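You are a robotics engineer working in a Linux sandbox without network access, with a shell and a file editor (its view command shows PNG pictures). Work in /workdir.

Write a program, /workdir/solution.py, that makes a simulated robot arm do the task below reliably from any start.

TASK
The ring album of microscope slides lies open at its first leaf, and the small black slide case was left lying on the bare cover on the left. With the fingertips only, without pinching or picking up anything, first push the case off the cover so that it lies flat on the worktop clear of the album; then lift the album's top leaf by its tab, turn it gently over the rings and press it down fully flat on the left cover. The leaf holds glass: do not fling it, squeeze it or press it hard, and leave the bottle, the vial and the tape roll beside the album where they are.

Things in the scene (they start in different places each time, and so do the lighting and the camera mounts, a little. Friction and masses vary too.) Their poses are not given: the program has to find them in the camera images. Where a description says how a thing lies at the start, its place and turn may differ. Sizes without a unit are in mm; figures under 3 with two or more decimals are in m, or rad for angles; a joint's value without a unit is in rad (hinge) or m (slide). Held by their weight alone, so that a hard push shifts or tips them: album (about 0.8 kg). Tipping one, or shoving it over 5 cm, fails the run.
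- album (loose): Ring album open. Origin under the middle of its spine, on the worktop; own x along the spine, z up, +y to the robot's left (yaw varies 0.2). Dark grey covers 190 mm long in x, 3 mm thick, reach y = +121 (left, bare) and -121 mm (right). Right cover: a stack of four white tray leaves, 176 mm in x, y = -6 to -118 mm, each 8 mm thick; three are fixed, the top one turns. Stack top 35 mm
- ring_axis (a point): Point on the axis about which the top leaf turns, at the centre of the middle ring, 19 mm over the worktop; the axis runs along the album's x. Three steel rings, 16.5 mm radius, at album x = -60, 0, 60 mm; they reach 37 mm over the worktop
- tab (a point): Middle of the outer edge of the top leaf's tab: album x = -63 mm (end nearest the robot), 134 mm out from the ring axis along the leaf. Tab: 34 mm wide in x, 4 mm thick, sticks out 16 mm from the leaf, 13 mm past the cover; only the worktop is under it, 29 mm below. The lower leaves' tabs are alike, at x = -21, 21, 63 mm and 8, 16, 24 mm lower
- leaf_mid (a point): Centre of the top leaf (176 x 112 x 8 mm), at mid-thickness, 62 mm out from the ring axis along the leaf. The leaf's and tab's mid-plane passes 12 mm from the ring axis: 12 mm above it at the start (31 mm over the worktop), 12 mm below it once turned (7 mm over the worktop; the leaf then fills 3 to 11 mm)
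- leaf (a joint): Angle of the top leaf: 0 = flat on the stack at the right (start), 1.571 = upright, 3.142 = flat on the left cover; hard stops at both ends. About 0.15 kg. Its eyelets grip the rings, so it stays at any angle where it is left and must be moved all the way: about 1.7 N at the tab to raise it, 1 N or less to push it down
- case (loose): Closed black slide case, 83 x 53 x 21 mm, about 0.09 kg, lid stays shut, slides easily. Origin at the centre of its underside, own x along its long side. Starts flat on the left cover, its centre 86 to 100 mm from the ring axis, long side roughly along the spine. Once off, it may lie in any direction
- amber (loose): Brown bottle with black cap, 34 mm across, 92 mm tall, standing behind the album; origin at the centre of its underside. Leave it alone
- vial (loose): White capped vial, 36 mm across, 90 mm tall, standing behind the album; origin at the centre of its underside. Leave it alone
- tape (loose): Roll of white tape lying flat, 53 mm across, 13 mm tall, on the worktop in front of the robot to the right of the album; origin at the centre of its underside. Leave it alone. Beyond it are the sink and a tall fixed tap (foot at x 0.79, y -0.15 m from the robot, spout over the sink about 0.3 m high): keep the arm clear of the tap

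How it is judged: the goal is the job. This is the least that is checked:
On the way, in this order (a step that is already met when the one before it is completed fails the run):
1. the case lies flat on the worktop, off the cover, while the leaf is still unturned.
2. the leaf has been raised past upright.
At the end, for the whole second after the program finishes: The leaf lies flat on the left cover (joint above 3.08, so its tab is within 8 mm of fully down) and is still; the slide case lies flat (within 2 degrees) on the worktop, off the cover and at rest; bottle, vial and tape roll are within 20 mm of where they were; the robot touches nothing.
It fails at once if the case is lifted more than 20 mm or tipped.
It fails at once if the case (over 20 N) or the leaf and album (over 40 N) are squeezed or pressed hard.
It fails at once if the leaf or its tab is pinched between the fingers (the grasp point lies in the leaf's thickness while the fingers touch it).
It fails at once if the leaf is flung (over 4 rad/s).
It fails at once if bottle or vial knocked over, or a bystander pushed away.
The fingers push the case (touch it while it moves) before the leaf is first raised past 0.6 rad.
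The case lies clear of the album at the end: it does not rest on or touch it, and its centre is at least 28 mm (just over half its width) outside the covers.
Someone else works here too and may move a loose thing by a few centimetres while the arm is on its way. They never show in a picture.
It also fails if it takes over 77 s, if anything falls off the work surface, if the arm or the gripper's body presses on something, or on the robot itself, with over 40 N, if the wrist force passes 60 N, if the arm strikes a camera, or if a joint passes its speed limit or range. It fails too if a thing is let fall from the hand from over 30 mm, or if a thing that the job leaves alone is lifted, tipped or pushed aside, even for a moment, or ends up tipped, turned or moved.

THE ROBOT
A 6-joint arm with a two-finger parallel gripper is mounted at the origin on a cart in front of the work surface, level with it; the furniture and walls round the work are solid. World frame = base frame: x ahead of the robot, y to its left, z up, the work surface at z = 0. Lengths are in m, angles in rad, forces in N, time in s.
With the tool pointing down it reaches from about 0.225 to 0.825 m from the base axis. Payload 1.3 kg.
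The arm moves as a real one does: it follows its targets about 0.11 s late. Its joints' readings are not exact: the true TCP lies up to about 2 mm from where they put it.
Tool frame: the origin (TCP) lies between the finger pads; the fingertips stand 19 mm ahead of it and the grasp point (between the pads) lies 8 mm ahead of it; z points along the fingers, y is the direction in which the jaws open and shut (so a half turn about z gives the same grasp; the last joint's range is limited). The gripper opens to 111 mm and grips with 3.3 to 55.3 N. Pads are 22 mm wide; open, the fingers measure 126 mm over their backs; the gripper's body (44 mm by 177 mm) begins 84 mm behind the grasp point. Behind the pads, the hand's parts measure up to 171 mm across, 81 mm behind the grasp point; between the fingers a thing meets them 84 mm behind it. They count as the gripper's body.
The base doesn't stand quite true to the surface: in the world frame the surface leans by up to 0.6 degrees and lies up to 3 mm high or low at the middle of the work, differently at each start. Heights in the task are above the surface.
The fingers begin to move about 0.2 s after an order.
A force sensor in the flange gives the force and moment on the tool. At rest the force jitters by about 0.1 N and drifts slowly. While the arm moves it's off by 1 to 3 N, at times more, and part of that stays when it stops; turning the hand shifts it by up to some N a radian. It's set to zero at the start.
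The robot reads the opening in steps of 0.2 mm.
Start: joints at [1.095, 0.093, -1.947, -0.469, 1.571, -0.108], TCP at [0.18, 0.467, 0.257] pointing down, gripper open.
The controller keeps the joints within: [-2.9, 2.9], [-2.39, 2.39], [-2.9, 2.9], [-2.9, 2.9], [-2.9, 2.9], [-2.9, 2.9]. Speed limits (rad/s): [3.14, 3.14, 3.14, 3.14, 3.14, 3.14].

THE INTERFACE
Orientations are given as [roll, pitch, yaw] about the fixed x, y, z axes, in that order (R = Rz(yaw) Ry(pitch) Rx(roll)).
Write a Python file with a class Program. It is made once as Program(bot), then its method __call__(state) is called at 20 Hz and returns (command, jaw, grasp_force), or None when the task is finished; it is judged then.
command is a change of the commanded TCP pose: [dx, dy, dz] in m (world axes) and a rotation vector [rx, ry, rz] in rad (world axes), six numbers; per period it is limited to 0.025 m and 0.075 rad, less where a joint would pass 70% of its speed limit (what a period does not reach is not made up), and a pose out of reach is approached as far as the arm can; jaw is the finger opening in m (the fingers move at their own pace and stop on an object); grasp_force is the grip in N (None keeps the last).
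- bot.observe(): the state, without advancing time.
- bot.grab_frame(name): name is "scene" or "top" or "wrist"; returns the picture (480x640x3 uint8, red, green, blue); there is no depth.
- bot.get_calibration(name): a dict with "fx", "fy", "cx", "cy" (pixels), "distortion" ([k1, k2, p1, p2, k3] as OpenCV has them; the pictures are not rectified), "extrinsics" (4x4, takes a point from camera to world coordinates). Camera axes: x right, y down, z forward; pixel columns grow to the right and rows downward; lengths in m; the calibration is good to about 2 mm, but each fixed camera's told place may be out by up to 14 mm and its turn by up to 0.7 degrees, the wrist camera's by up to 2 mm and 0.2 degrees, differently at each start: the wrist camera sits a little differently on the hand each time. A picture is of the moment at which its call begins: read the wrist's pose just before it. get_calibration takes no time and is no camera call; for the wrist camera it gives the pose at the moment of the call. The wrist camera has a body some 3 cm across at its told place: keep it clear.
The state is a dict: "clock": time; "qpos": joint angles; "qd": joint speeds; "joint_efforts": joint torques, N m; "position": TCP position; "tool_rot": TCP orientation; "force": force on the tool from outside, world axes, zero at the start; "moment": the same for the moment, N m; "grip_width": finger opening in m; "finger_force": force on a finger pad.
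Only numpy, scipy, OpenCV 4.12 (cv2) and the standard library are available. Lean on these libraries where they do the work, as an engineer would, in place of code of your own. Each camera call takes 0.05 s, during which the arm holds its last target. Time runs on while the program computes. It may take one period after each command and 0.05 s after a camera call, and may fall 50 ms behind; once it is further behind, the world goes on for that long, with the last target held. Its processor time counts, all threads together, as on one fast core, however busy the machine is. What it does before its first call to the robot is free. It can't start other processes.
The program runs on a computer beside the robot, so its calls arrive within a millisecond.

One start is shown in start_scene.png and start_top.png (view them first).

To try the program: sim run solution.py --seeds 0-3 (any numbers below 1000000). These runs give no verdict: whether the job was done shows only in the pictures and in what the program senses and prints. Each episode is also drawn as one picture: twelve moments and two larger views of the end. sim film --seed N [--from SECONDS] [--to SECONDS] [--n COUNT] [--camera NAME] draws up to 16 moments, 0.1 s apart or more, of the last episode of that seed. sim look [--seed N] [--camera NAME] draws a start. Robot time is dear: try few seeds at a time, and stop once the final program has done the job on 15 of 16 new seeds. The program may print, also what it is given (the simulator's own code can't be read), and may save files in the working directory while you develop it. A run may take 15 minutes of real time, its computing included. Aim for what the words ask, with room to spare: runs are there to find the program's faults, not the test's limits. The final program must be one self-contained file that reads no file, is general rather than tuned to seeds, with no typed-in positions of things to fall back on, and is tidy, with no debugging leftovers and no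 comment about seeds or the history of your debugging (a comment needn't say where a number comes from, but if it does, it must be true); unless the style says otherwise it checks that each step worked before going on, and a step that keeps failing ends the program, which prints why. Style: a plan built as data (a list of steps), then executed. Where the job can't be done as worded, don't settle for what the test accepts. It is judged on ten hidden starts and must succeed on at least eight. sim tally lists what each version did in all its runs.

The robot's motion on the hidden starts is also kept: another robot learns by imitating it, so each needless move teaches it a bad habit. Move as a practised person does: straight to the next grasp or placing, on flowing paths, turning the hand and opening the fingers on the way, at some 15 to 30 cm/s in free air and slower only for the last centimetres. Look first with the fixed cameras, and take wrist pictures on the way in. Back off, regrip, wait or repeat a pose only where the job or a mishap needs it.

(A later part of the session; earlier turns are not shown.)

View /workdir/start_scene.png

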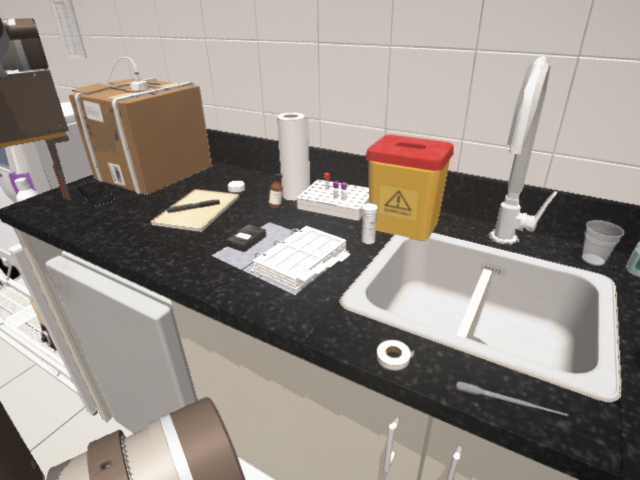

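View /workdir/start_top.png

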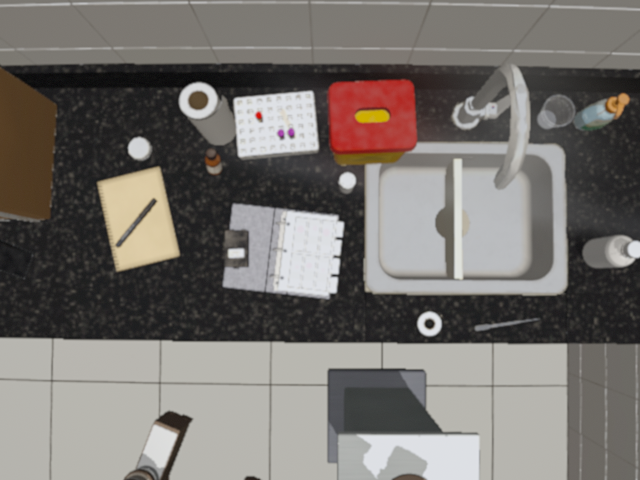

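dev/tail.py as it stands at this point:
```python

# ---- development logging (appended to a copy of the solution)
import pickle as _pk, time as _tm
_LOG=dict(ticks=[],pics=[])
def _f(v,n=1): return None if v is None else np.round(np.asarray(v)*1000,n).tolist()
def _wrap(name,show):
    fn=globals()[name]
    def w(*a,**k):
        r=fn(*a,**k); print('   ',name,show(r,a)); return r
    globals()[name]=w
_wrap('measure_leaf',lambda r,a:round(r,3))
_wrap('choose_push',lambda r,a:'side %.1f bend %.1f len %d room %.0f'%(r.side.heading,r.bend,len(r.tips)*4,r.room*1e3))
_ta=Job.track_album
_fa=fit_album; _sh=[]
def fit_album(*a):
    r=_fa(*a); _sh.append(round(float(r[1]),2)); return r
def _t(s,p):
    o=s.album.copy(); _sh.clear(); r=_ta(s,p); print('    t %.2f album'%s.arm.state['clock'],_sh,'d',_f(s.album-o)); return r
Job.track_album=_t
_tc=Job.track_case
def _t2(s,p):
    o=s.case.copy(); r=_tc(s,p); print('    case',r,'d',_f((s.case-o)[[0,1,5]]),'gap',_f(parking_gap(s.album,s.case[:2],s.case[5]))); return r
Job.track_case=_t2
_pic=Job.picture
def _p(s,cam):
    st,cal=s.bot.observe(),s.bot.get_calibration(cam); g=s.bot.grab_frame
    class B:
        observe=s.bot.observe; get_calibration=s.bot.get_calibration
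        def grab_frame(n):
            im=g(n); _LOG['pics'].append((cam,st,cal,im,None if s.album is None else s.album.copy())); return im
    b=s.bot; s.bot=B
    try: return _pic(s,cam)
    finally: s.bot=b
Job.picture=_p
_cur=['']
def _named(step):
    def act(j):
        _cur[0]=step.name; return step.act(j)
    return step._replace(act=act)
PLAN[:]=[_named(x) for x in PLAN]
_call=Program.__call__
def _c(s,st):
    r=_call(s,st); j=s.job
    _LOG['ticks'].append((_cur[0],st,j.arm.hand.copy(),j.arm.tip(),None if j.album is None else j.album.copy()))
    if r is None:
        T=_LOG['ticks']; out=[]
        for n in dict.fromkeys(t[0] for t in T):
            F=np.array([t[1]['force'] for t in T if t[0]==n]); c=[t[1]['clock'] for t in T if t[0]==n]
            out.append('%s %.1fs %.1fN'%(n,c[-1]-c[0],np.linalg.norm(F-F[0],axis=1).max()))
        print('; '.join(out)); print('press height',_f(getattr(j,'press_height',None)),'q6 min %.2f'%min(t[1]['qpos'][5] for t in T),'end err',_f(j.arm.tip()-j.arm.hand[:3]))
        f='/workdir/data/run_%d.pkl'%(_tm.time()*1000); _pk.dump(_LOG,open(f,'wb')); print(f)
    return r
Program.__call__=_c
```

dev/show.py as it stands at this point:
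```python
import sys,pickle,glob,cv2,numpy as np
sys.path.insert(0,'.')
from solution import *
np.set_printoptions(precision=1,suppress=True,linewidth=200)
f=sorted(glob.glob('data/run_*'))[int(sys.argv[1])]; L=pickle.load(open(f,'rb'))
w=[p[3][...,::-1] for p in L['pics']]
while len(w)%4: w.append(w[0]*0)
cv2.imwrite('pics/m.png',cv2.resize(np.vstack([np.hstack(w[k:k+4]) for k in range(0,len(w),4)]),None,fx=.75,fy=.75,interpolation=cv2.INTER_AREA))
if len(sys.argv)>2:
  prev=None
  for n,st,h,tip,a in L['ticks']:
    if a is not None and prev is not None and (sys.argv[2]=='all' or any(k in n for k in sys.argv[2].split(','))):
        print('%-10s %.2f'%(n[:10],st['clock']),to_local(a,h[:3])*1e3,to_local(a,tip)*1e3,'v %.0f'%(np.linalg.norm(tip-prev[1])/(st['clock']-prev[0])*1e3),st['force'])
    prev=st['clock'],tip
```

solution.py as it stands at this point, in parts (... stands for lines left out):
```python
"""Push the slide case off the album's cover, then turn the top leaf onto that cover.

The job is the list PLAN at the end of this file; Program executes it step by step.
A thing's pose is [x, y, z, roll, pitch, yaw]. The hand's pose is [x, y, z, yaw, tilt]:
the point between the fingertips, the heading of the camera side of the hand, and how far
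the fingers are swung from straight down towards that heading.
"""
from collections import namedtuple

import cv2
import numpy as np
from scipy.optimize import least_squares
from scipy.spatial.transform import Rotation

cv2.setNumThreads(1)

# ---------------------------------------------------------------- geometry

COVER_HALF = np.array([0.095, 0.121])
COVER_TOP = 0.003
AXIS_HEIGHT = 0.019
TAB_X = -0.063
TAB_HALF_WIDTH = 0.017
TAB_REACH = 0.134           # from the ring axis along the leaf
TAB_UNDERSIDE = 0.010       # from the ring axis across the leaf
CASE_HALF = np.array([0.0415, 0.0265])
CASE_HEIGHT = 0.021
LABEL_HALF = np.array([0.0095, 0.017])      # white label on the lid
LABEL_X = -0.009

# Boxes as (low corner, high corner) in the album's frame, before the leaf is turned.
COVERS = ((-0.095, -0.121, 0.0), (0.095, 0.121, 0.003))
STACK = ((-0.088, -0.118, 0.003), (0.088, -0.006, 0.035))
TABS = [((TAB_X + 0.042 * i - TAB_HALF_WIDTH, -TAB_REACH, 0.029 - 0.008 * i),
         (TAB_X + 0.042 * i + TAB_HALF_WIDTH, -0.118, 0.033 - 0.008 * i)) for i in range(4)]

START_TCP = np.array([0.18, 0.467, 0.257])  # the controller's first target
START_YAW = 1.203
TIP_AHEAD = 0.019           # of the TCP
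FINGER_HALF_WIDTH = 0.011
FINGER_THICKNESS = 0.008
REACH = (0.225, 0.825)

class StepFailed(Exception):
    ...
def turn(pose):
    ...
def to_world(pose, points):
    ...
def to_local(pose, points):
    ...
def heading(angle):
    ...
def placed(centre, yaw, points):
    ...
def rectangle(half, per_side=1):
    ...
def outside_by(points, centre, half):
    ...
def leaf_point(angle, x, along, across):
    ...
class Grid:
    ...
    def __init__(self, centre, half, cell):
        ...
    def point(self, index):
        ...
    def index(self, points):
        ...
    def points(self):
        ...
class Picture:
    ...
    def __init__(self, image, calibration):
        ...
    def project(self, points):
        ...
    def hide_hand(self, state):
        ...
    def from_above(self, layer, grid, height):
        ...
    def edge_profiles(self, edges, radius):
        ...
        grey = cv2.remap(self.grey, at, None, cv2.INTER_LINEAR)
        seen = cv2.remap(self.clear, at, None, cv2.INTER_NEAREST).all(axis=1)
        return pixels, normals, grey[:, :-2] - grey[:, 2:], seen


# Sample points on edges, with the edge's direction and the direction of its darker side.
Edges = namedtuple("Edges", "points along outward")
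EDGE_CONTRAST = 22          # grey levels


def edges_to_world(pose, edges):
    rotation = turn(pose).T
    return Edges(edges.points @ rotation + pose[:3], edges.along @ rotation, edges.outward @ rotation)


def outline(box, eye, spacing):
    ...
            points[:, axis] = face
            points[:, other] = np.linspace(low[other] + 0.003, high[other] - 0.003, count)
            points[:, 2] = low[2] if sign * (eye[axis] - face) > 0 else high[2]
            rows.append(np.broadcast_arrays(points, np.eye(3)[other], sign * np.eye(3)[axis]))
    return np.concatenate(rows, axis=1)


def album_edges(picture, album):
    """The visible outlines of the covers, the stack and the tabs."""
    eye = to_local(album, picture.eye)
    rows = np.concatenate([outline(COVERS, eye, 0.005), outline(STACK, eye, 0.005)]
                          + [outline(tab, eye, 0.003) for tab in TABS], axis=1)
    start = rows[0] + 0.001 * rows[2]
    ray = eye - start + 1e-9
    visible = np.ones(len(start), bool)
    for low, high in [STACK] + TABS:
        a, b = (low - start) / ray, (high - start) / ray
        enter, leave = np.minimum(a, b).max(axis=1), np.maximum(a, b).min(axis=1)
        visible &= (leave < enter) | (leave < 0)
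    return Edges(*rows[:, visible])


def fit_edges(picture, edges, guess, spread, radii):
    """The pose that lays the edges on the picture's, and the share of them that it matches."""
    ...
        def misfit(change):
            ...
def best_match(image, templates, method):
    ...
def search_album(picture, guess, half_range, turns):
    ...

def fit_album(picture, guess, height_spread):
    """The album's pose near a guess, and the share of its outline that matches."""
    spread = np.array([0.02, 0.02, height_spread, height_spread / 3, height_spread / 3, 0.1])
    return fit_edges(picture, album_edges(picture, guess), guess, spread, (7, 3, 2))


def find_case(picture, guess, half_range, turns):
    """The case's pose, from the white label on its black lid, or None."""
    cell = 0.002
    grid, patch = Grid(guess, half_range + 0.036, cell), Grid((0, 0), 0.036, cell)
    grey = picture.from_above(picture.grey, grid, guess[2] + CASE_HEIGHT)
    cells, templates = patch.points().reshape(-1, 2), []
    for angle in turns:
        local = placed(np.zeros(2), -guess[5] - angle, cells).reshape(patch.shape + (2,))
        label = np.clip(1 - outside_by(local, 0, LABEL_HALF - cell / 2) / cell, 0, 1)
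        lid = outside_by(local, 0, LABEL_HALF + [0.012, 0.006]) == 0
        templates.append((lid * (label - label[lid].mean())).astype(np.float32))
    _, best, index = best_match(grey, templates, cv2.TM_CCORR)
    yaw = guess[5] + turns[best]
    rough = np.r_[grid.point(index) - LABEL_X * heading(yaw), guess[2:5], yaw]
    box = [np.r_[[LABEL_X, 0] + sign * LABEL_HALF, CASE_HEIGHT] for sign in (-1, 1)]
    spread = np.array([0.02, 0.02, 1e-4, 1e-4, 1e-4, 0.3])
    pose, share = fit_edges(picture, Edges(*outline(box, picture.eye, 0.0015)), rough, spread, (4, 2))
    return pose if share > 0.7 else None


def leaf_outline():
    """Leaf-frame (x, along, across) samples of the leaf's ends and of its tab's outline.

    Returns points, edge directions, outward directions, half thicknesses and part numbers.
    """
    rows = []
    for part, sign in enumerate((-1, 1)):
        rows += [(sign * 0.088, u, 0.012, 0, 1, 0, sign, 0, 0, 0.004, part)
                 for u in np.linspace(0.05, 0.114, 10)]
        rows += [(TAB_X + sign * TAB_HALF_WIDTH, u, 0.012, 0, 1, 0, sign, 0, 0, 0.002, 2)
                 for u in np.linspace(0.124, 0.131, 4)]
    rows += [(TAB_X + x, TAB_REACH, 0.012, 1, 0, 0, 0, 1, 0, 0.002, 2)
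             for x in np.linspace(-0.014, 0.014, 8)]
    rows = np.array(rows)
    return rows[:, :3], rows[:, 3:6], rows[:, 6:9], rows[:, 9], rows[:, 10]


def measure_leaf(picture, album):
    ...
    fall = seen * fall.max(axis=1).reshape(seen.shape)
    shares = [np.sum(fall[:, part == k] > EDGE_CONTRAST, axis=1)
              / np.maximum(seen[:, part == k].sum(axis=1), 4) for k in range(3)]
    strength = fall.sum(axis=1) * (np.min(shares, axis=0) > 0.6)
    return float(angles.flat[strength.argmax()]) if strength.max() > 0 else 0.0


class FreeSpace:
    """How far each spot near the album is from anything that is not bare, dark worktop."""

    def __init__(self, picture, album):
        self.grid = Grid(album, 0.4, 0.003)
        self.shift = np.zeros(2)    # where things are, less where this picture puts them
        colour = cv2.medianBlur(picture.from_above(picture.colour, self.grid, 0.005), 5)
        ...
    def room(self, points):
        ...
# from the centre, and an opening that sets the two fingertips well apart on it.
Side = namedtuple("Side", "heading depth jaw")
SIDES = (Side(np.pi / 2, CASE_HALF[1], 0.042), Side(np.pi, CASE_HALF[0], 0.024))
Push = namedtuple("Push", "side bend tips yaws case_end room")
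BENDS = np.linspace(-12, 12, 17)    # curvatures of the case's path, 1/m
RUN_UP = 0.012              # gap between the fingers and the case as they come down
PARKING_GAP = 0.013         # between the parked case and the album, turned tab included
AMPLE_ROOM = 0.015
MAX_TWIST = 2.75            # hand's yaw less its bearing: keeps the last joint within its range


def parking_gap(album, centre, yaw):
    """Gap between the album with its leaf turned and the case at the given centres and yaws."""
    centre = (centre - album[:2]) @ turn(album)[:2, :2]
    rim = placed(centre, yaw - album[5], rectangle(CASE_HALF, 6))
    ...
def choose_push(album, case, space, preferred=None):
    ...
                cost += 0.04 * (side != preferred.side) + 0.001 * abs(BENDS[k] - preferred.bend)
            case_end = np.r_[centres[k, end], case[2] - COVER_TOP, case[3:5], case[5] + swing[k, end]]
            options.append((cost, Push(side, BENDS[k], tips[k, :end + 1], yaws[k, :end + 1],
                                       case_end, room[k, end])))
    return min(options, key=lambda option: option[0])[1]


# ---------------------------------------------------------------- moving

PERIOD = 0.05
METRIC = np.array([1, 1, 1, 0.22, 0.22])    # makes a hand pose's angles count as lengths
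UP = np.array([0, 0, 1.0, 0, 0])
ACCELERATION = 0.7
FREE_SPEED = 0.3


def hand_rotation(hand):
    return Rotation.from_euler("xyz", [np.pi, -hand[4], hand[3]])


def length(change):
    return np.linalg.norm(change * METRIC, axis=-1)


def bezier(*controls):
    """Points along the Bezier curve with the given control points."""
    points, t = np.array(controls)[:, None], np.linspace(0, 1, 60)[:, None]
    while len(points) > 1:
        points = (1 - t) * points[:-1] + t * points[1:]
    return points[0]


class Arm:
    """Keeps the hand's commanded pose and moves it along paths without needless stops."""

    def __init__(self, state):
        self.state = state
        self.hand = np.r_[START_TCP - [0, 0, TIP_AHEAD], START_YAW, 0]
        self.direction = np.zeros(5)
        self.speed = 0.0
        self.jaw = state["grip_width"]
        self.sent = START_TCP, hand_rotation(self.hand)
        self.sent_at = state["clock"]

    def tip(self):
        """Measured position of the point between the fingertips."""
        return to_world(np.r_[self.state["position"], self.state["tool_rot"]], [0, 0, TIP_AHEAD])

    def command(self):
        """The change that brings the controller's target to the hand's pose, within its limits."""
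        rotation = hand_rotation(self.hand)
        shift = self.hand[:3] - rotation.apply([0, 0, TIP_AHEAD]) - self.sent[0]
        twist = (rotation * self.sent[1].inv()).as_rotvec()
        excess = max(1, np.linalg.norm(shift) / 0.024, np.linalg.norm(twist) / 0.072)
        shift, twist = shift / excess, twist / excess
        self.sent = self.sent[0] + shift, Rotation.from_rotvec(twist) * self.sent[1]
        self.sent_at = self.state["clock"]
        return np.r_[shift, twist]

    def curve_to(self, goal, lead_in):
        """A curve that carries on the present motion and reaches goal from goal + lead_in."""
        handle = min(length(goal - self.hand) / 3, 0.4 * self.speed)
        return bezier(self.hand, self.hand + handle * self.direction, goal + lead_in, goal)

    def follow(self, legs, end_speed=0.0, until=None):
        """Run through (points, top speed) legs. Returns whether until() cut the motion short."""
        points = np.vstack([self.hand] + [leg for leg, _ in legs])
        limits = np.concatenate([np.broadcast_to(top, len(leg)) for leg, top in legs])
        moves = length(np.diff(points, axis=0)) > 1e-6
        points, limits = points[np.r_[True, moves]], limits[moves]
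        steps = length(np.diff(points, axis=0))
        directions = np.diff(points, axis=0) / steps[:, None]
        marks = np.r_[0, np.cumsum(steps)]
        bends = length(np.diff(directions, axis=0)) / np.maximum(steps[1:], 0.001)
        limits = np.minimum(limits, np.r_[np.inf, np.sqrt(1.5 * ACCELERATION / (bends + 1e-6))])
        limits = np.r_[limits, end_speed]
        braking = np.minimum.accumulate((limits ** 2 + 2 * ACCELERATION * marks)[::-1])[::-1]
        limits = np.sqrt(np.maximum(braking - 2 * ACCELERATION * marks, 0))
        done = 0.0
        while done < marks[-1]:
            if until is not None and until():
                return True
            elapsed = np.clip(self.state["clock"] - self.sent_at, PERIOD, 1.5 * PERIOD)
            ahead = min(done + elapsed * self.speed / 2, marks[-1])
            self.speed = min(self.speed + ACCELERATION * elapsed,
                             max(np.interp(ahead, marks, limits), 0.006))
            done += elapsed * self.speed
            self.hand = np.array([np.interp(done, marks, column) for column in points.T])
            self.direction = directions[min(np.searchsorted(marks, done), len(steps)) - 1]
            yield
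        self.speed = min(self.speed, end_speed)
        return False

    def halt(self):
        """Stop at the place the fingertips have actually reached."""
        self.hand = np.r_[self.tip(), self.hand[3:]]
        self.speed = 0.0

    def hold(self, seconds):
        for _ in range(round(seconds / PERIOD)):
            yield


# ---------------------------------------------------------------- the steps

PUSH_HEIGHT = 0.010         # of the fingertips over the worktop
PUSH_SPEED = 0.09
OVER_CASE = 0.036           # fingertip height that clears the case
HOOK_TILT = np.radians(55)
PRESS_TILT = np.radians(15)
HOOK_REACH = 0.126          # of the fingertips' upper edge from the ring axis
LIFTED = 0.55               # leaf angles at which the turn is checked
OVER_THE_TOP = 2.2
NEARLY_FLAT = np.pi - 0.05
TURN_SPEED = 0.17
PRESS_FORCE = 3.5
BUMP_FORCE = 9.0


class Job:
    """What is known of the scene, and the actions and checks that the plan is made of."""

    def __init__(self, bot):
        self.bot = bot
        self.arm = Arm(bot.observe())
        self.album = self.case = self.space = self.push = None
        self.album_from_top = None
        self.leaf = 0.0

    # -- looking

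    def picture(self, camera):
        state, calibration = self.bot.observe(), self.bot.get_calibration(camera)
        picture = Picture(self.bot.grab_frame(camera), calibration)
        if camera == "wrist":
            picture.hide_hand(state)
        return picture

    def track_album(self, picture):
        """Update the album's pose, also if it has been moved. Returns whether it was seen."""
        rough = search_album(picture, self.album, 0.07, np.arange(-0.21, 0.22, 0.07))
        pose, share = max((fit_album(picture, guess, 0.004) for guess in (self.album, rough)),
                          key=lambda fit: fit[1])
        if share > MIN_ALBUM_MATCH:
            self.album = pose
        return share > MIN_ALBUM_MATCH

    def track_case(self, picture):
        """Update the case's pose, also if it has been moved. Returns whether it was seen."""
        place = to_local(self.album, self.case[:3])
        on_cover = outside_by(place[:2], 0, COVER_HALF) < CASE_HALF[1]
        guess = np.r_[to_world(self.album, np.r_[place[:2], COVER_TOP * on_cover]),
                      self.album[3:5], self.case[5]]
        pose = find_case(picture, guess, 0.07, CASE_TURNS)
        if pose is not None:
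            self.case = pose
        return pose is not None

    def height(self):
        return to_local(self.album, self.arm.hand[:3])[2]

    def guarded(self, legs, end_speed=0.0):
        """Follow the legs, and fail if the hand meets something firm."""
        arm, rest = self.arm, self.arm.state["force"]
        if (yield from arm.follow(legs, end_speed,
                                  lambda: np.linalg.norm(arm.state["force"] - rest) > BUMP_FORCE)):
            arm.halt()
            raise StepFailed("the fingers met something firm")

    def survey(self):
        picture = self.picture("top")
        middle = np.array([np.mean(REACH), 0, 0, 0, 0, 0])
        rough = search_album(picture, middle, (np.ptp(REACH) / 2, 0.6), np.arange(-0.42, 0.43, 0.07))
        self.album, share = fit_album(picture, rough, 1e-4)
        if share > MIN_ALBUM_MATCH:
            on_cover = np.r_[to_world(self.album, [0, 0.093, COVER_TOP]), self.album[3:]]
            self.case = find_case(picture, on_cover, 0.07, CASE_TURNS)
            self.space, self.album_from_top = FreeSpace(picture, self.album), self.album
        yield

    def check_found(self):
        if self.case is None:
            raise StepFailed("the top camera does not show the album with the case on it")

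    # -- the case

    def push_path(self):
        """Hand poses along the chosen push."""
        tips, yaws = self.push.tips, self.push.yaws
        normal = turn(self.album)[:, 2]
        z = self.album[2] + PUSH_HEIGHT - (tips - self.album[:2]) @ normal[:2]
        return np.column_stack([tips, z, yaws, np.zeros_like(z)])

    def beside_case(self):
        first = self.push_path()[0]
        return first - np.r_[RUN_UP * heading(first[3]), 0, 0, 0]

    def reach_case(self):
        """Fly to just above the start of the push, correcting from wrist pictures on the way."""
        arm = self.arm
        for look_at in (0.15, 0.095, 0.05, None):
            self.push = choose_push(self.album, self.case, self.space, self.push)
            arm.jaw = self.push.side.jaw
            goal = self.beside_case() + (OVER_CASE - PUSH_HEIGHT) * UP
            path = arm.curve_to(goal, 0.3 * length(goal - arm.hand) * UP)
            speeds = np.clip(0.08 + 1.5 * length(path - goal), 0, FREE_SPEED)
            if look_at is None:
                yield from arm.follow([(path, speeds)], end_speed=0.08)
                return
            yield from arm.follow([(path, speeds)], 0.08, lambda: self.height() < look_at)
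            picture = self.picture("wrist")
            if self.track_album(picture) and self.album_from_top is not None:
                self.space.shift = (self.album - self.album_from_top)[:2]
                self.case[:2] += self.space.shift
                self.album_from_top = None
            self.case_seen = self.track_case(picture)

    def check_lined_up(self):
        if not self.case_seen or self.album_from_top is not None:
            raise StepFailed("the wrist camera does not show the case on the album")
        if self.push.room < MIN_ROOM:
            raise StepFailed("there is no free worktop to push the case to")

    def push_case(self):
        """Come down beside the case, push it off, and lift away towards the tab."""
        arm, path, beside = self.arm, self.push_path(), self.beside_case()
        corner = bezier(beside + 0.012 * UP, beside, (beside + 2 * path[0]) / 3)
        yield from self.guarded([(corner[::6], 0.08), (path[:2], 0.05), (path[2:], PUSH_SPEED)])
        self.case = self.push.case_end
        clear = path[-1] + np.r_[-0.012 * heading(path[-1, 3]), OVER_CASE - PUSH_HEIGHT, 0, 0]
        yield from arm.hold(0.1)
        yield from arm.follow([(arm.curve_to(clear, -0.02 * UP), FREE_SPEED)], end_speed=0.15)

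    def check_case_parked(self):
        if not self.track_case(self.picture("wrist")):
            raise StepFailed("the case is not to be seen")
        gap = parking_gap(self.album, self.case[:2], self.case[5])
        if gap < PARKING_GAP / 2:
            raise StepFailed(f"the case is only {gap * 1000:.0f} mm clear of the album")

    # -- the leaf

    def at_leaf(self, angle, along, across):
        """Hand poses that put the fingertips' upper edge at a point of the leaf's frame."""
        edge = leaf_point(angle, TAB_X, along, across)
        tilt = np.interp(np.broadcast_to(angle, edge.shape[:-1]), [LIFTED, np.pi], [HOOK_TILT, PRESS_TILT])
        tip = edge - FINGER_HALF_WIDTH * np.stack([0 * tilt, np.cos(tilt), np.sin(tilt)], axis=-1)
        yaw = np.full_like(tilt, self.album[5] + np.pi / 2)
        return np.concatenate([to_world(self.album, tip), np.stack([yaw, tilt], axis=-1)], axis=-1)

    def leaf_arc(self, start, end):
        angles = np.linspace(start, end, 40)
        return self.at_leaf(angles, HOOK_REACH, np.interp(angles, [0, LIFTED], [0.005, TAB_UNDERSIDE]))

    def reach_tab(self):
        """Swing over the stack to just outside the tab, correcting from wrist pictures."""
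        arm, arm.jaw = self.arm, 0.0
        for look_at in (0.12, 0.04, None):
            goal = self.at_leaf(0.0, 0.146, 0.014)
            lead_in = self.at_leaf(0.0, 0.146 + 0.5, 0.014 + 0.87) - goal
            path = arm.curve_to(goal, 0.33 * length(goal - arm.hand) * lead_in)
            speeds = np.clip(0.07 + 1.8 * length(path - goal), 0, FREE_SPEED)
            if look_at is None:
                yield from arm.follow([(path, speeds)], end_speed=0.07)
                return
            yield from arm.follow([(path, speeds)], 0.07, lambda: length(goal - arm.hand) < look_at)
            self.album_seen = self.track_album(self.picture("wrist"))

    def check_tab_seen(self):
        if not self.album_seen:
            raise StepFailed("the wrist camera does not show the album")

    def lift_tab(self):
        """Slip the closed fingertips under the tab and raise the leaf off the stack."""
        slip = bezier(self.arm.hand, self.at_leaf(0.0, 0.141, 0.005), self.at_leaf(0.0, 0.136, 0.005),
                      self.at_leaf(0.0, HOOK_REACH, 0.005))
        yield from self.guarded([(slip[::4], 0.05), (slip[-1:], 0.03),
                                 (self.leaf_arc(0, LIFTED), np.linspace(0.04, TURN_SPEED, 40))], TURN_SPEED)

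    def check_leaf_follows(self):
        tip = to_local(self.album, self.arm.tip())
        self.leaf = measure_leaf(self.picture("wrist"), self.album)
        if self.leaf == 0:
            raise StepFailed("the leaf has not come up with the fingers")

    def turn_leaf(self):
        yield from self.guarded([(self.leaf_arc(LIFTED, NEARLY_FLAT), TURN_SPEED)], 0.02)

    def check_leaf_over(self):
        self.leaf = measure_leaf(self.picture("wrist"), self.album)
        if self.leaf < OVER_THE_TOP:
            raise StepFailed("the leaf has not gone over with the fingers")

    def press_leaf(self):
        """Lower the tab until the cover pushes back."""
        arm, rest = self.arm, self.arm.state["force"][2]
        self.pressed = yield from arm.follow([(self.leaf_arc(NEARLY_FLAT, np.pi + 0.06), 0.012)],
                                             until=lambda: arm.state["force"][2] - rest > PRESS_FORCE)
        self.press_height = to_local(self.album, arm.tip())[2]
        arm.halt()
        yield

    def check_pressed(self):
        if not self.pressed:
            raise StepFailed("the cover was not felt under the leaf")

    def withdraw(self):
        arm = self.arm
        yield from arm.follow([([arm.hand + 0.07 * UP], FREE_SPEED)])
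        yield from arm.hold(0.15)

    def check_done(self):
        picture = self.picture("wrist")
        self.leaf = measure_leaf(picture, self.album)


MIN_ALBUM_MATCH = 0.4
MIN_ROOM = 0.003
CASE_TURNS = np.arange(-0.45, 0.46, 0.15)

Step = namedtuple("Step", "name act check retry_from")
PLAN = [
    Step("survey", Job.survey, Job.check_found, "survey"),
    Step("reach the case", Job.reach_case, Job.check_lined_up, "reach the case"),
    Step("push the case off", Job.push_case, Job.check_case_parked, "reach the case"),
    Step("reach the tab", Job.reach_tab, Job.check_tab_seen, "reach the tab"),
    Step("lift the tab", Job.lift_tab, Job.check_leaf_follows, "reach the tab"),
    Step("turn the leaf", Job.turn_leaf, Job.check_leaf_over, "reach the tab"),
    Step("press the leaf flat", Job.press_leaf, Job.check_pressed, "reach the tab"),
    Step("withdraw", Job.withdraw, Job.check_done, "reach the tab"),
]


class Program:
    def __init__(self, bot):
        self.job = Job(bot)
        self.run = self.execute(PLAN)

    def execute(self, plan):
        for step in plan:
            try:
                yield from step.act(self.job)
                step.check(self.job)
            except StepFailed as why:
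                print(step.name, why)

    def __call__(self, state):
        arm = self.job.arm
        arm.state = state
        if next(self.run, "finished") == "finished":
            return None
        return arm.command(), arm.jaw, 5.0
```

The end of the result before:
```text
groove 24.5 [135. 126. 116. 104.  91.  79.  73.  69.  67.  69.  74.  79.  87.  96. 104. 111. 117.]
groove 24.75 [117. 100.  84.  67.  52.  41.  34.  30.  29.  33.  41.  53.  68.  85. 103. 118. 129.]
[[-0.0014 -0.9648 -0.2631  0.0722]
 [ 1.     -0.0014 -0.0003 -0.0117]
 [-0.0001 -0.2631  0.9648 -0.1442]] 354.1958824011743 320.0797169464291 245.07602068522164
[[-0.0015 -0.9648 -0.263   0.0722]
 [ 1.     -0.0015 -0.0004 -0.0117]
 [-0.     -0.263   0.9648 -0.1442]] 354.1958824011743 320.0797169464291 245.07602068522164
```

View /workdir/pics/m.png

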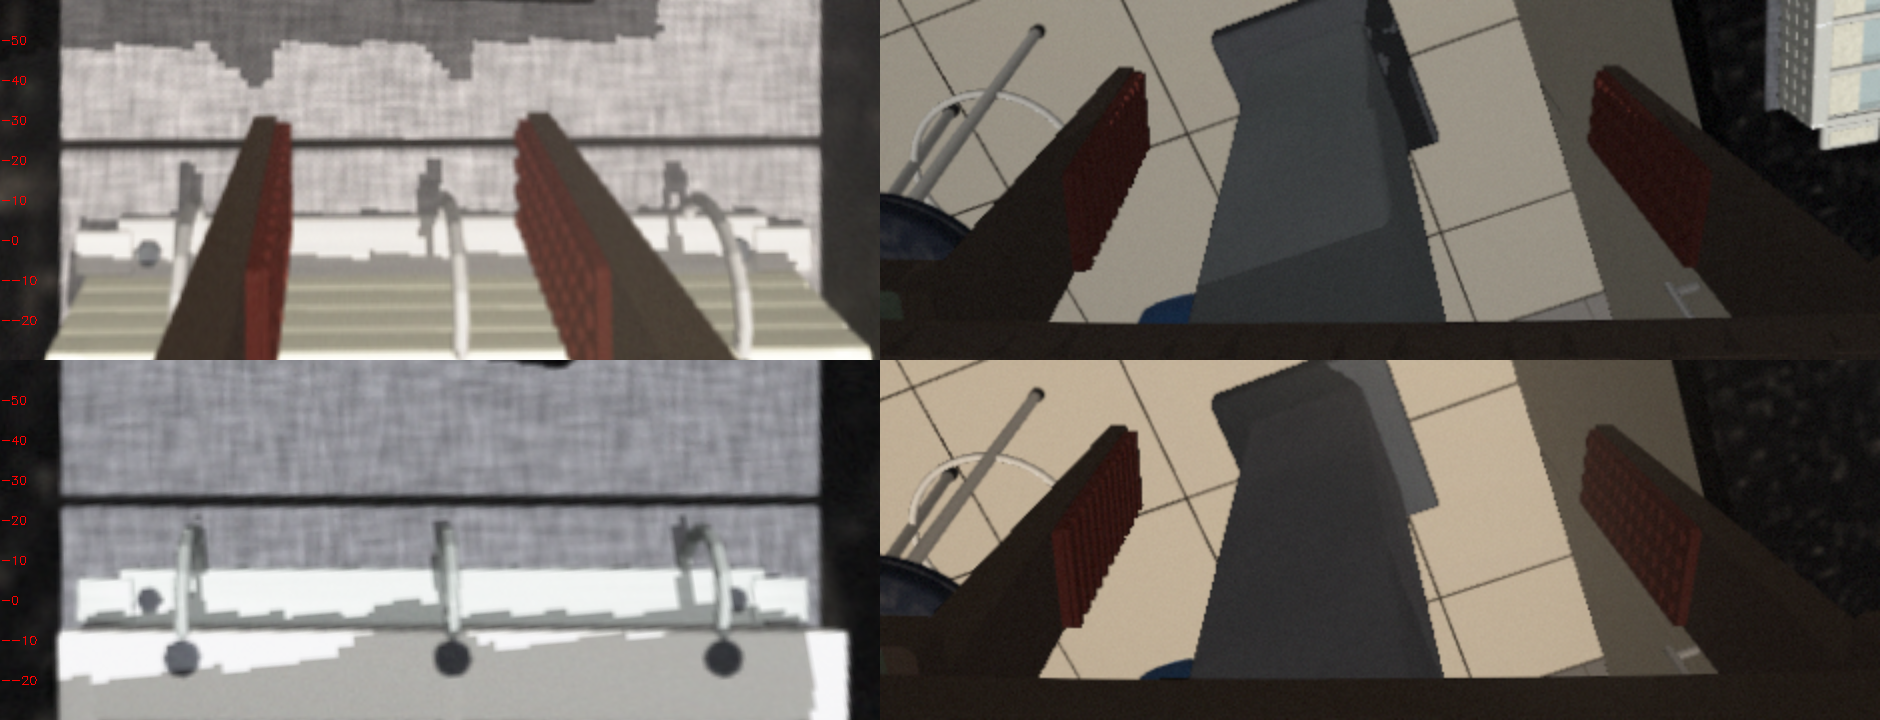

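```bash
cd /workdir; python3 - <<'E'
s=open('solution.py').read()
# album model
s=s.replace('''TABS = [(''','''RING_PLATE = ((-0.080, -0.007, 0.003), (0.080, 0.007, 0.005))
LEFT_COVER = ((-0.095, 0.026, 0.002), (0.095, 0.121, 0.003))    # a dark groove parts it from the spine
SPINE = ((-0.095, -0.0235, 0.002), (0.095, 0.0235, 0.003))
TABS = [(''')
a=s.index("def album_edges"); b=s.index("    start = rows[0] + 0.001")
s=s[:a]+'''def album_edges(picture, album):
    """The visible outlines of the covers, the stack and the tabs; from close by, of the spine too."""
    eye = to_local(album, picture.eye)
    stack = outline(STACK, eye, 0.005)
    on_plate = (stack[2, :, 1] > 0) & (stack[0, :, 2] < AXIS_HEIGHT)
    parts = [outline(COVERS, eye, 0.005), stack[:, ~on_plate]] + [outline(tab, eye, 0.003) for tab in TABS]
    if eye[2] < 0.6:
        for box, sign in ((LEFT_COVER, -1), (SPINE, 1), (RING_PLATE, 1)):
            rows = outline(box, eye, 0.008)
            parts.append(rows[:, rows[2, :, 1] == sign])
    rows = np.concatenate(parts, axis=1)
'''+s[b:]
a=s.index("def leaf_outline"); b=s.index("class FreeSpace")
s=s[:a]+'''def leaf_edge_shows(picture, album, angle, start, end, outward):
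    """Whether an edge of the leaf, given in the leaf's frame, shows where it lies at this angle."""
    axis = leaf_point(angle, 0, 0, 0)
    points = leaf_point(angle, *np.linspace(start, end, 16).T)
    along, outward = (leaf_point(angle, *v) - axis for v in (np.subtract(end, start), outward))
    edges = Edges(*np.broadcast_arrays(points, along / np.linalg.norm(along), outward))
    _, _, fall, seen = picture.edge_profiles(edges_to_world(album, edges), 8)
    return np.sum(seen & (fall.max(axis=1) > 2 * EDGE_CONTRAST)) >= max(4, seen.sum() / 2)


'''+s[b:]
s=s.replace('''START_TCP =''','''# Edges of the top leaf as (start, end, outward), each (x, along the leaf, across it).
LEAF_FAR_END = ((0.088, 0.07, 0.016), (0.088, 0.114, 0.016), (1, 0, 0))
TAB_EDGE = ((TAB_X - 0.015, TAB_REACH, 0.012), (TAB_X + 0.015, TAB_REACH, 0.012), (0, 1, 0))

START_TCP =''')
s=s[:s.index("# ---------------------------------------------------------------- moving")]
s=s.replace("EDGE_CONTRAST = 22          # grey levels","EDGE_CONTRAST = 22          # grey levels\nMIN_ALBUM_MATCH = 0.45      # share of the album's outline")
s=s.replace("def find_case(picture, guess, half_range, turns):","def find_case(picture, guess):").replace("    cell = 0.002\n","    cell, half_range, turns = 0.002, 0.07, np.arange(-0.45, 0.46, 0.15)\n")
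s=s.replace("AMPLE_ROOM = 0.015\n","AMPLE_ROOM = 0.015          # between the moving case and other things\nMIN_ROOM = 0.003\n")
s+='''# ---------------------------------------------------------------- moving

PERIOD = 0.05
METRIC = np.array([1, 1, 1, 0.22, 0.22])    # makes a hand pose's angles count as lengths
UP = np.array([0, 0, 1.0, 0, 0])
ACCELERATION = 0.65
FREE_SPEED = 0.3

Leg = namedtuple("Leg", "name points speed")


def hand_rotation(hand):
    return Rotation.from_euler("xyz", [np.pi, -hand[4], hand[3]])


def length(change):
    return np.linalg.norm(change * METRIC, axis=-1)


def bezier(*controls):
    """Points along the Bezier curve with the given control points."""
    points, t = np.array(controls)[:, None], np.linspace(0, 1, 60)[:, None]
    while len(points) > 1:
        points = (1 - t) * points[:-1] + t * points[1:]
    return points[0]


class Route:
    """Legs joined into one path, with the speed that their limits, bends and the final stop allow."""

    def __init__(self, start, legs):
        points = np.vstack([start] + [leg.points for leg in legs])
        speeds = np.concatenate([np.broadcast_to(leg.speed, len(leg.points)) for leg in legs])
        marks = np.r_[0, np.cumsum(length(np.diff(points, axis=0)))]
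        ends = np.cumsum([len(leg.points) for leg in legs])
        self.end_of = {leg.name: marks[end] for leg, end in zip(legs, ends)}
        self.marks, spacing = np.linspace(0, marks[-1], int(marks[-1] / 0.001) + 3, retstep=True)
        self.points = np.column_stack([np.interp(self.marks, marks, column) for column in points.T])
        self.directions = np.gradient(self.points, spacing, axis=0)
        bends = length(np.gradient(uniform_filter1d(self.directions, 7, axis=0), spacing, axis=0))
        limits = speeds[np.clip(np.searchsorted(marks, self.marks) - 1, 0, len(speeds) - 1)]
        squared = np.minimum(limits ** 2, 1.3 * ACCELERATION / (bends + 1e-6))
        squared[-1] = 0
        gain = 2 * ACCELERATION * self.marks
        self.speeds = np.sqrt(np.abs(np.minimum.accumulate((squared + gain)[::-1])[::-1] - gain))

    def at(self, mark, table):
        return np.array([np.interp(mark, self.marks, column) for column in np.atleast_2d(table.T)])


class Arm:
    """Keeps the hand's commanded pose and moves it along a route that may be replaced on the way."""

    def __init__(self, state):
        self.state = state
        self.hand = np.r_[START_TCP - [0, 0, TIP_AHEAD], START_YAW, 0]
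        self.jaw = state["grip_width"]
        self.sent = START_TCP, hand_rotation(self.hand)
        self.route, self.done, self.speed, self.stride = None, 0.0, 0.0, 1.0

    def tip(self):
        """Measured position of the point between the fingertips."""
        return to_world(np.r_[self.state["position"], self.state["tool_rot"]], [0, 0, TIP_AHEAD])

    def command(self):
        """The change that brings the controller's target to the hand's pose, within its limits."""
        rotation = hand_rotation(self.hand)
        shift = self.hand[:3] - rotation.apply([0, 0, TIP_AHEAD]) - self.sent[0]
        twist = (rotation * self.sent[1].inv()).as_rotvec()
        excess = max(1, np.linalg.norm(shift) / 0.024, np.linalg.norm(twist) / 0.072)
        shift, twist = shift / excess, twist / excess
        self.sent = self.sent[0] + shift, Rotation.from_rotvec(twist) * self.sent[1]
        return np.r_[shift, twist]

    def curve_to(self, goal, lead_in):
        """A curve that carries on the present motion and reaches goal from goal + lead_in."""
        handle = 0.0
        if self.speed > 0:
            reach = min(length(goal - self.hand) / 3, 0.4 * self.speed)
            handle = reach * self.route.at(self.done, self.route.directions)
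        return bezier(self.hand, self.hand + handle, goal + lead_in, goal)

    def set_route(self, legs):
        self.route, self.done = Route(self.hand, legs), 0.0

    def left_of(self, leg):
        """Distance still to go to the end of the named leg."""
        return self.route.end_of[leg] - self.done

    def advance(self):
        route, time, self.stride = self.route, self.stride * PERIOD, 1.0
        allowed = route.at(self.done + time * self.speed / 2, route.speeds)[0]
        self.speed = min(self.speed + ACCELERATION * time, max(allowed, 0.01))
        self.done += time * self.speed
        self.hand = route.at(self.done, route.points)
        if self.done >= route.marks[-1]:
            self.speed = 0.0

    def run(self, leg, until=lambda: False):
        """Follow the route to the end of the named leg. Returns whether until() came first."""
        while self.left_of(leg) > 0:
            if until():
                return True
            self.advance()
            yield
        return False

    def straddle_pause(self):
        """Make up the period that a camera call costs, half before it and half after."""
        if self.speed > 0:
            self.stride = 1.5
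            self.advance()
            yield
            self.stride = 1.5

    def halt(self):
        """Stop at the place the fingertips have actually reached."""
        self.hand, self.speed = np.r_[self.tip(), self.hand[3:]], 0.0


# ---------------------------------------------------------------- the steps

PUSH_HEIGHT = 0.011         # of the fingertips over the worktop
OVER_CASE = 0.036           # fingertip height that clears the case
OVER_LEAF = 0.20            # and one that clears the upright leaf
PUSH_SPEED = 0.10
HOOK_TILT = np.radians(55)
PRESS_TILT = np.radians(15)
HOOK_REACH = 0.127          # of the fingertips' upper edge from the ring axis
HOOK_DEPTH = 0.006          # of that edge across the leaf as it slips under the tab
LIFTED = 0.55               # leaf angles at which the turn is checked
NEARLY_FLAT = np.pi - 0.08
TURN_SPEED = 0.17
PRESS_FORCE = 4.0
BUMP_FORCE = 9.0


class Job:
    """What is known of the scene, and the actions and checks that the plan is made of."""

    def __init__(self, bot):
        self.bot = bot
        self.arm = Arm(bot.observe())
        self.album = self.case = self.space = self.push = None
        self.album_from_top = None      # kept until the wrist camera has placed the top view
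        self.in_sight = False           # whether the last wrist picture showed what was sought
        self.leaf_raised = False
        self.stop_height = None         # of the fingertips' edge where the pressed leaf stopped

    def picture(self, camera):
        state, calibration = self.bot.observe(), self.bot.get_calibration(camera)
        picture = Picture(self.bot.grab_frame(camera), calibration)
        if camera == "wrist":
            picture.hide_hand(state)
        return picture

    def glance(self):
        """A wrist picture taken without stopping."""
        yield from self.arm.straddle_pause()
        return self.picture("wrist")

    def track_album(self, picture):
        """Update the album's pose, also if it has been moved. Returns whether it was seen."""
        rough = search_album(picture, self.album, 0.07, np.arange(-0.21, 0.22, 0.07))
        pose, share = max((fit_album(picture, guess, 0.004) for guess in (self.album, rough)),
                          key=lambda fit: fit[1])
        if share > MIN_ALBUM_MATCH:
            self.album = pose
        return share > MIN_ALBUM_MATCH

    def track_case(self, picture):
        """Update the case's pose, also if it has been moved. Returns whether it was seen."""
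        place = to_local(self.album, self.case[:3])[:2]
        on_cover = outside_by(place, 0, COVER_HALF) < CASE_HALF[1]
        guess = np.r_[to_world(self.album, [*place, COVER_TOP * on_cover]), self.album[3:5], self.case[5]]
        pose = find_case(picture, guess)
        if pose is not None:
            self.case = pose
        return pose is not None

    def run_guarded(self, leg):
        """Follow the route to the end of a leg, and fail if the force on the hand jumps."""
        arm, recent = self.arm, deque(maxlen=12)

        def bumped():
            recent.append(arm.state["force"])
            return np.linalg.norm(recent[-1] - recent[0]) > BUMP_FORCE

        if (yield from arm.run(leg, bumped)):
            arm.halt()
            raise StepFailed("the fingers met something firm")

    def back_off(self):
        """After a mishap: draw the fingers back along their length, then rise clear."""
        arm = self.arm
        back = arm.hand - np.r_[hand_rotation(arm.hand).apply([0, 0, 0.04]), 0, 0]
        height = self.album[2] + (OVER_LEAF if self.leaf_raised else 0.09)
        if arm.hand[2] < height:
            above = back + max(height - back[2], 0) * UP
            arm.set_route([Leg("back off", bezier(arm.hand, back, back, above), 0.15)])
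            yield from arm.run("back off")

    # -- finding things

    def survey(self):
        picture = self.picture("top")
        middle = np.array([np.mean(REACH), 0, 0, 0, 0, 0])
        rough = search_album(picture, middle, (np.ptp(REACH) / 2, 0.6), np.arange(-0.42, 0.43, 0.07))
        album, share = fit_album(picture, rough, 1e-4)
        if share > MIN_ALBUM_MATCH:
            self.album = self.album_from_top = album
            self.case = find_case(picture, np.r_[to_world(album, CASE_ON_COVER), album[3:]])
            self.space = FreeSpace(picture, album)
        yield from ()

    def check_found(self):
        if self.case is None:
            raise StepFailed("the top camera does not show the album with the case on it")
        yield from ()

    # -- the case

    def route_case(self):
        """Choose the push; set the route down beside the case, along the push and up again."""
        arm = self.arm
        self.push = push = choose_push(self.album, self.case, self.space, self.push)
        z = self.album[2] + PUSH_HEIGHT - (push.tips - self.album[:2]) @ turn(self.album)[:2, 2]
        path = np.column_stack([push.tips, z, push.yaws, np.zeros_like(z)])
        beside = path[0] - np.r_[RUN_UP * heading(path[0, 3]), 0, 0, 0]
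        over = beside + (OVER_CASE - PUSH_HEIGHT) * UP
        away = path[-1] - np.r_[0.008 * heading(path[-1, 3]), 0, 0, 0]
        approach = arm.curve_to(over, 0.3 * length(over - arm.hand) * UP)
        arm.jaw = push.side.jaw
        arm.set_route([
            Leg("approach", approach, np.minimum(0.08 + 1.8 * length(approach - over), FREE_SPEED)),
            Leg("descend", bezier(beside + 0.012 * UP, beside, (beside + 2 * path[0]) / 3), 0.08),
            Leg("push", path, np.linspace(0.05, 0.05 + 0.012 * len(path), len(path)).clip(0, PUSH_SPEED)),
            Leg("clear", bezier(path[-1], away, away + (OVER_CASE - PUSH_HEIGHT) * UP), FREE_SPEED),
            Leg("rise", [away + 0.08 * UP], FREE_SPEED)])

    def reach_case(self):
        """Fly to just above the start of the push, correcting from wrist pictures on the way."""
        arm = self.arm
        self.route_case()
        for distance in (0.19, 0.085, 0.025):
            yield from arm.run("approach", lambda: arm.left_of("approach") < distance)
            picture = yield from self.glance()
            if self.track_album(picture) and self.album_from_top is not None:
                self.space.shift = (self.album - self.album_from_top)[:2]
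                self.case[:2] += self.space.shift
                self.album_from_top = None
            self.in_sight = self.track_case(picture)
            self.route_case()

    def check_lined_up(self):
        if not self.in_sight or self.album_from_top is not None:
            raise StepFailed("the wrist camera does not show the case on the album")
        if self.push.room < MIN_ROOM:
            raise StepFailed("there is no free worktop to push the case to")
        yield from ()

    def push_case(self):
        yield from self.run_guarded("push")
        self.case = self.push.case_end
        yield from self.arm.run("clear")
        self.route_leaf()

    def check_case_parked(self):
        if not self.track_case((yield from self.glance())):
            raise StepFailed("the case is not to be seen")
        gap = parking_gap(self.album, self.case[:2], self.case[5])
        if gap < PARKING_GAP / 2:
            raise StepFailed(f"the case is only {gap * 1000:.0f} mm clear of the album")

    # -- the leaf

    def at_leaf(self, angle, along, across):
        """Hand poses that put the fingertips' upper edge at a point of the leaf's frame."""
        edge = leaf_point(angle, TAB_X, along, across)
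        tilt = np.interp(angle, [LIFTED, np.pi], [HOOK_TILT, PRESS_TILT])
        tip = edge - FINGER_HALF_WIDTH * np.stack([0 * tilt, np.cos(tilt), np.sin(tilt)], axis=-1)
        yaw = np.full_like(tilt, self.album[5] + np.pi / 2)
        return np.concatenate([to_world(self.album, tip), np.stack([yaw, tilt], axis=-1)], axis=-1)

    def leaf_arc(self, start, end):
        angles = np.linspace(start, end, 80)
        return self.at_leaf(angles, HOOK_REACH, np.interp(angles, [0, LIFTED], [HOOK_DEPTH, TAB_UNDERSIDE]))

    def route_leaf(self):
        """Set the route over the stack, under the tab from outside, and round the rings."""
        arm = self.arm
        entry = self.at_leaf(0.0, TAB_REACH + 0.012, 0.015)
        slip = bezier(entry, self.at_leaf(0.0, TAB_REACH + 0.007, HOOK_DEPTH),
                      self.at_leaf(0.0, TAB_REACH + 0.002, HOOK_DEPTH), self.leaf_arc(0, LIFTED)[0])
        lead_in = (slip[0] - slip[1]) / length(slip[0] - slip[1])
        if self.leaf_raised:
            outside = np.r_[entry[:2], self.album[2] + OVER_LEAF, entry[3:]]
            approach = bezier(arm.hand, outside, outside, entry + 0.2 * lead_in, entry)
        else:
            approach = arm.curve_to(entry, 0.33 * length(entry - arm.hand) * lead_in)
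        arm.jaw = 0.0
        arm.set_route([
            Leg("approach", approach, np.minimum(0.06 + 2 * length(approach - entry), FREE_SPEED)),
            Leg("slip under", slip, np.linspace(0.06, 0.02, len(slip))),
            Leg("lift", self.leaf_arc(0, LIFTED), np.linspace(0.04, 2 * TURN_SPEED, 80).clip(0, TURN_SPEED)),
            Leg("turn", self.leaf_arc(LIFTED, NEARLY_FLAT - 0.3), TURN_SPEED),
            Leg("lower", self.leaf_arc(NEARLY_FLAT - 0.3, NEARLY_FLAT), np.linspace(TURN_SPEED, 0.03, 80)),
            Leg("press", self.leaf_arc(NEARLY_FLAT, np.pi + 0.09), 0.02)])

    def reach_tab(self):
        """Swing over the stack to just outside the tab, correcting from wrist pictures."""
        arm = self.arm
        self.route_leaf()
        if self.leaf_raised:    # the album no longer looks like its model: go by its last pose
            yield from arm.run("approach")
            return
        for distance in (0.11, 0.03):
            yield from arm.run("approach", lambda: arm.left_of("approach") < distance)
            self.in_sight = self.track_album((yield from self.glance()))
            self.route_leaf()

    def check_tab_seen(self):
        if not (self.in_sight or self.leaf_raised):
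            raise StepFailed("the wrist camera does not show the album")
        yield from ()

    def lift_tab(self):
        yield from self.run_guarded("lift")

    def finger_angle(self):
        """The angle of a leaf that rests on the fingertips where they are now."""
        state = self.bot.observe()
        tool = np.r_[state["position"], state["tool_rot"]]
        _, y, z = to_local(self.album, to_world(tool, [FINGER_HALF_WIDTH, 0, TIP_AHEAD]))
        return np.pi / 2 + np.arctan2(y, z - AXIS_HEIGHT) - TAB_UNDERSIDE / HOOK_REACH

    def leaf_on_fingers(self, edge):
        yield from self.arm.straddle_pause()
        angle = self.finger_angle()
        return leaf_edge_shows(self.picture("wrist"), self.album, angle, *edge)

    def check_leaf_lifted(self):
        if not (self.leaf_raised or (yield from self.leaf_on_fingers(LEAF_FAR_END))):
            self.arm.halt()
            raise StepFailed("the leaf has not come up with the fingers")
        self.leaf_raised = True

    def turn_leaf(self):
        yield from self.run_guarded("lower")

    def check_leaf_over(self):
        if not (yield from self.leaf_on_fingers(TAB_EDGE)):
            self.arm.halt()
            raise StepFailed("the leaf has not gone over with the fingers")

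    def press_leaf(self):
        """Lower the tab until the cover pushes back."""
        arm, forces = self.arm, []

        def resisted():
            forces.append(arm.state["force"][2])
            return min(forces[-2:]) - np.median(forces[:4]) > PRESS_FORCE

        felt = yield from arm.run("press", resisted)
        self.stop_angle = self.finger_angle() if felt else None
        arm.halt()

    def check_pressed(self):
        if self.stop_angle is None:
            raise StepFailed("the cover was not felt under the leaf")
        if self.stop_angle < np.pi - 0.055:
            raise StepFailed("the leaf stopped short of the cover")
        yield from ()

    def withdraw(self):
        arm = self.arm
        arm.set_route([Leg("withdraw", [arm.hand + 0.07 * UP], FREE_SPEED)])
        yield from arm.run("withdraw")

    def check_done(self):
        picture = yield from self.glance()
        if not leaf_edge_shows(picture, self.album, np.pi, *TAB_EDGE):
            raise StepFailed("the leaf does not lie flat on the cover")


# ---------------------------------------------------------------- the plan

# When a step's action or check fails, the hand backs off and the plan resumes at retry_from.
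Step = namedtuple("Step", "name act check retry_from")
PLAN = [
    Step("survey", Job.survey, Job.check_found, "survey"),
    Step("reach the case", Job.reach_case, Job.check_lined_up, "reach the case"),
    Step("push the case off", Job.push_case, Job.check_case_parked, "reach the case"),
    Step("reach the tab", Job.reach_tab, Job.check_tab_seen, "reach the tab"),
    Step("lift the tab", Job.lift_tab, Job.check_leaf_lifted, "reach the tab"),
    Step("turn the leaf", Job.turn_leaf, Job.check_leaf_over, "reach the tab"),
    Step("press the leaf flat", Job.press_leaf, Job.check_pressed, "reach the tab"),
    Step("withdraw", Job.withdraw, Job.check_done, "reach the tab"),
]
MAX_TRIES = 3
GRIP_FORCE = 5.0


class Program:
    def __init__(self, bot):
        self.job = Job(bot)
        self.periods = self.execute(PLAN)

    def execute(self, plan):
        """Work through the plan; yields once for each control period."""
        names, failures, index = [step.name for step in plan], Counter(), 0
        while index < len(plan):
            step = plan[index]
            try:
                yield from step.act(self.job)
                yield from step.check(self.job)
                index += 1
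            except StepFailed as reason:
                failures[step.name] += 1
                print(f"'{step.name}' failed: {reason}")
                yield from self.job.back_off()
                if failures[step.name] == MAX_TRIES:
                    print(f"Giving up: '{step.name}' failed {MAX_TRIES} times.")
                    return
                index = names.index(step.retry_from)
        print("Done: the case is off the cover and the leaf is turned.")

    def __call__(self, state):
        arm = self.job.arm
        arm.state = state
        for _ in self.periods:
            return arm.command(), arm.jaw, GRIP_FORCE
        return None
'''
s=s.replace("from collections import namedtuple","from collections import Counter, deque, namedtuple").replace("from scipy.optimize","from scipy.ndimage import uniform_filter1d\nfrom scipy.optimize")
s=s.replace("LABEL_HALF =","CASE_ON_COVER = (0, 0.093, COVER_TOP)       # middle of the search for it, in the album's frame\nLABEL_HALF =",1)
s=s.replace("self.stop_height = None         # of the fingertips' edge where the pressed leaf stopped","self.stop_angle = None          # at which the pressed leaf stopped the fingers")
open('solution.py','w').write(s)
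t=open('dev/tail.py').read()
t=t.replace("_wrap('measure_leaf',lambda r,a:round(r,3))","_wrap('leaf_edge_shows',lambda r,a:(bool(r),round(a[2],3)))").replace("'press height',_f(getattr(j,'press_height',None))","'stop high by mm',j.stop_angle and round((np.pi-j.stop_angle)*127,1),'album',_f(j.album)")
open('dev/tail.py','w').write(t)
E
cat > dev/t_rob.py <<'E'
import sys,pickle,glob,time
sys.path.insert(0,'.')
from solution import *
np.set_printoptions(precision=1,suppress=True,linewidth=200)
rng=np.random.default_rng(0)
for f in sorted(glob.glob('data/run_*'))[int(sys.argv[1]):]:
  L=pickle.load(open(f,'rb')); truth=L['ticks'][-1][4]
  for i,(n,st,cal,im,a) in enumerate(L['pics'][:7]):
    if n!='wrist' or i==4: continue
    p=Picture(im,cal); p.hide_hand(st); res=[]
    for k in range(12):
        g=truth+rng.uniform(-1,1,6)*[.04,.04,.003,0,0,.12]*(1 if k%2 else .3); g[3:5]=0
        r=search_album(p,g,.07,np.arange(-.21,.22,.07))
        pose,sh=max((fit_album(p,q,.004) for q in (g,r)),key=lambda x:x[1]); res.append(np.r_[(pose-truth)*1e3,sh*100])
    res=np.array(res); print(f[-10:],i,np.median(res,0),'spread',np.ptp(res,axis=0))
E
OMP_NUM_THREADS=1 python3 dev/t_rob.py 0; cat solution.py dev/tail.py > dev/run.py;
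```

```text
427415.pkl 1 [-1.4 -2.9  2.5 -1.1 12.5 -2.9 96.9] spread [0.1 0.1 0.2 1.4 1.8 0.5 0.8]
427415.pkl 2 [ -1.2  -2.3   1.4  -1.4 -11.9  -0.2  90.5] spread [ 0.3  0.2  1.2  0.3 24.   2.4  6.3]
427415.pkl 3 [-0.4 -1.9  1.9 -1.1  4.1 -0.9 91.1] spread [ 0.6  0.1  0.5  0.  20.   1.1  3.7]
427415.pkl 5 [-0.4 -1.3  0.4  1.4  1.4  0.8 85.2] spread [0.  0.1 0.  0.7 1.2 0.2 0.8]
427415.pkl 6 [-0.   0.  -0.1 -0.6 -1.6 -0.2 88.3] spread [0.  0.  0.  0.1 0.6 0.3 1.9]
```

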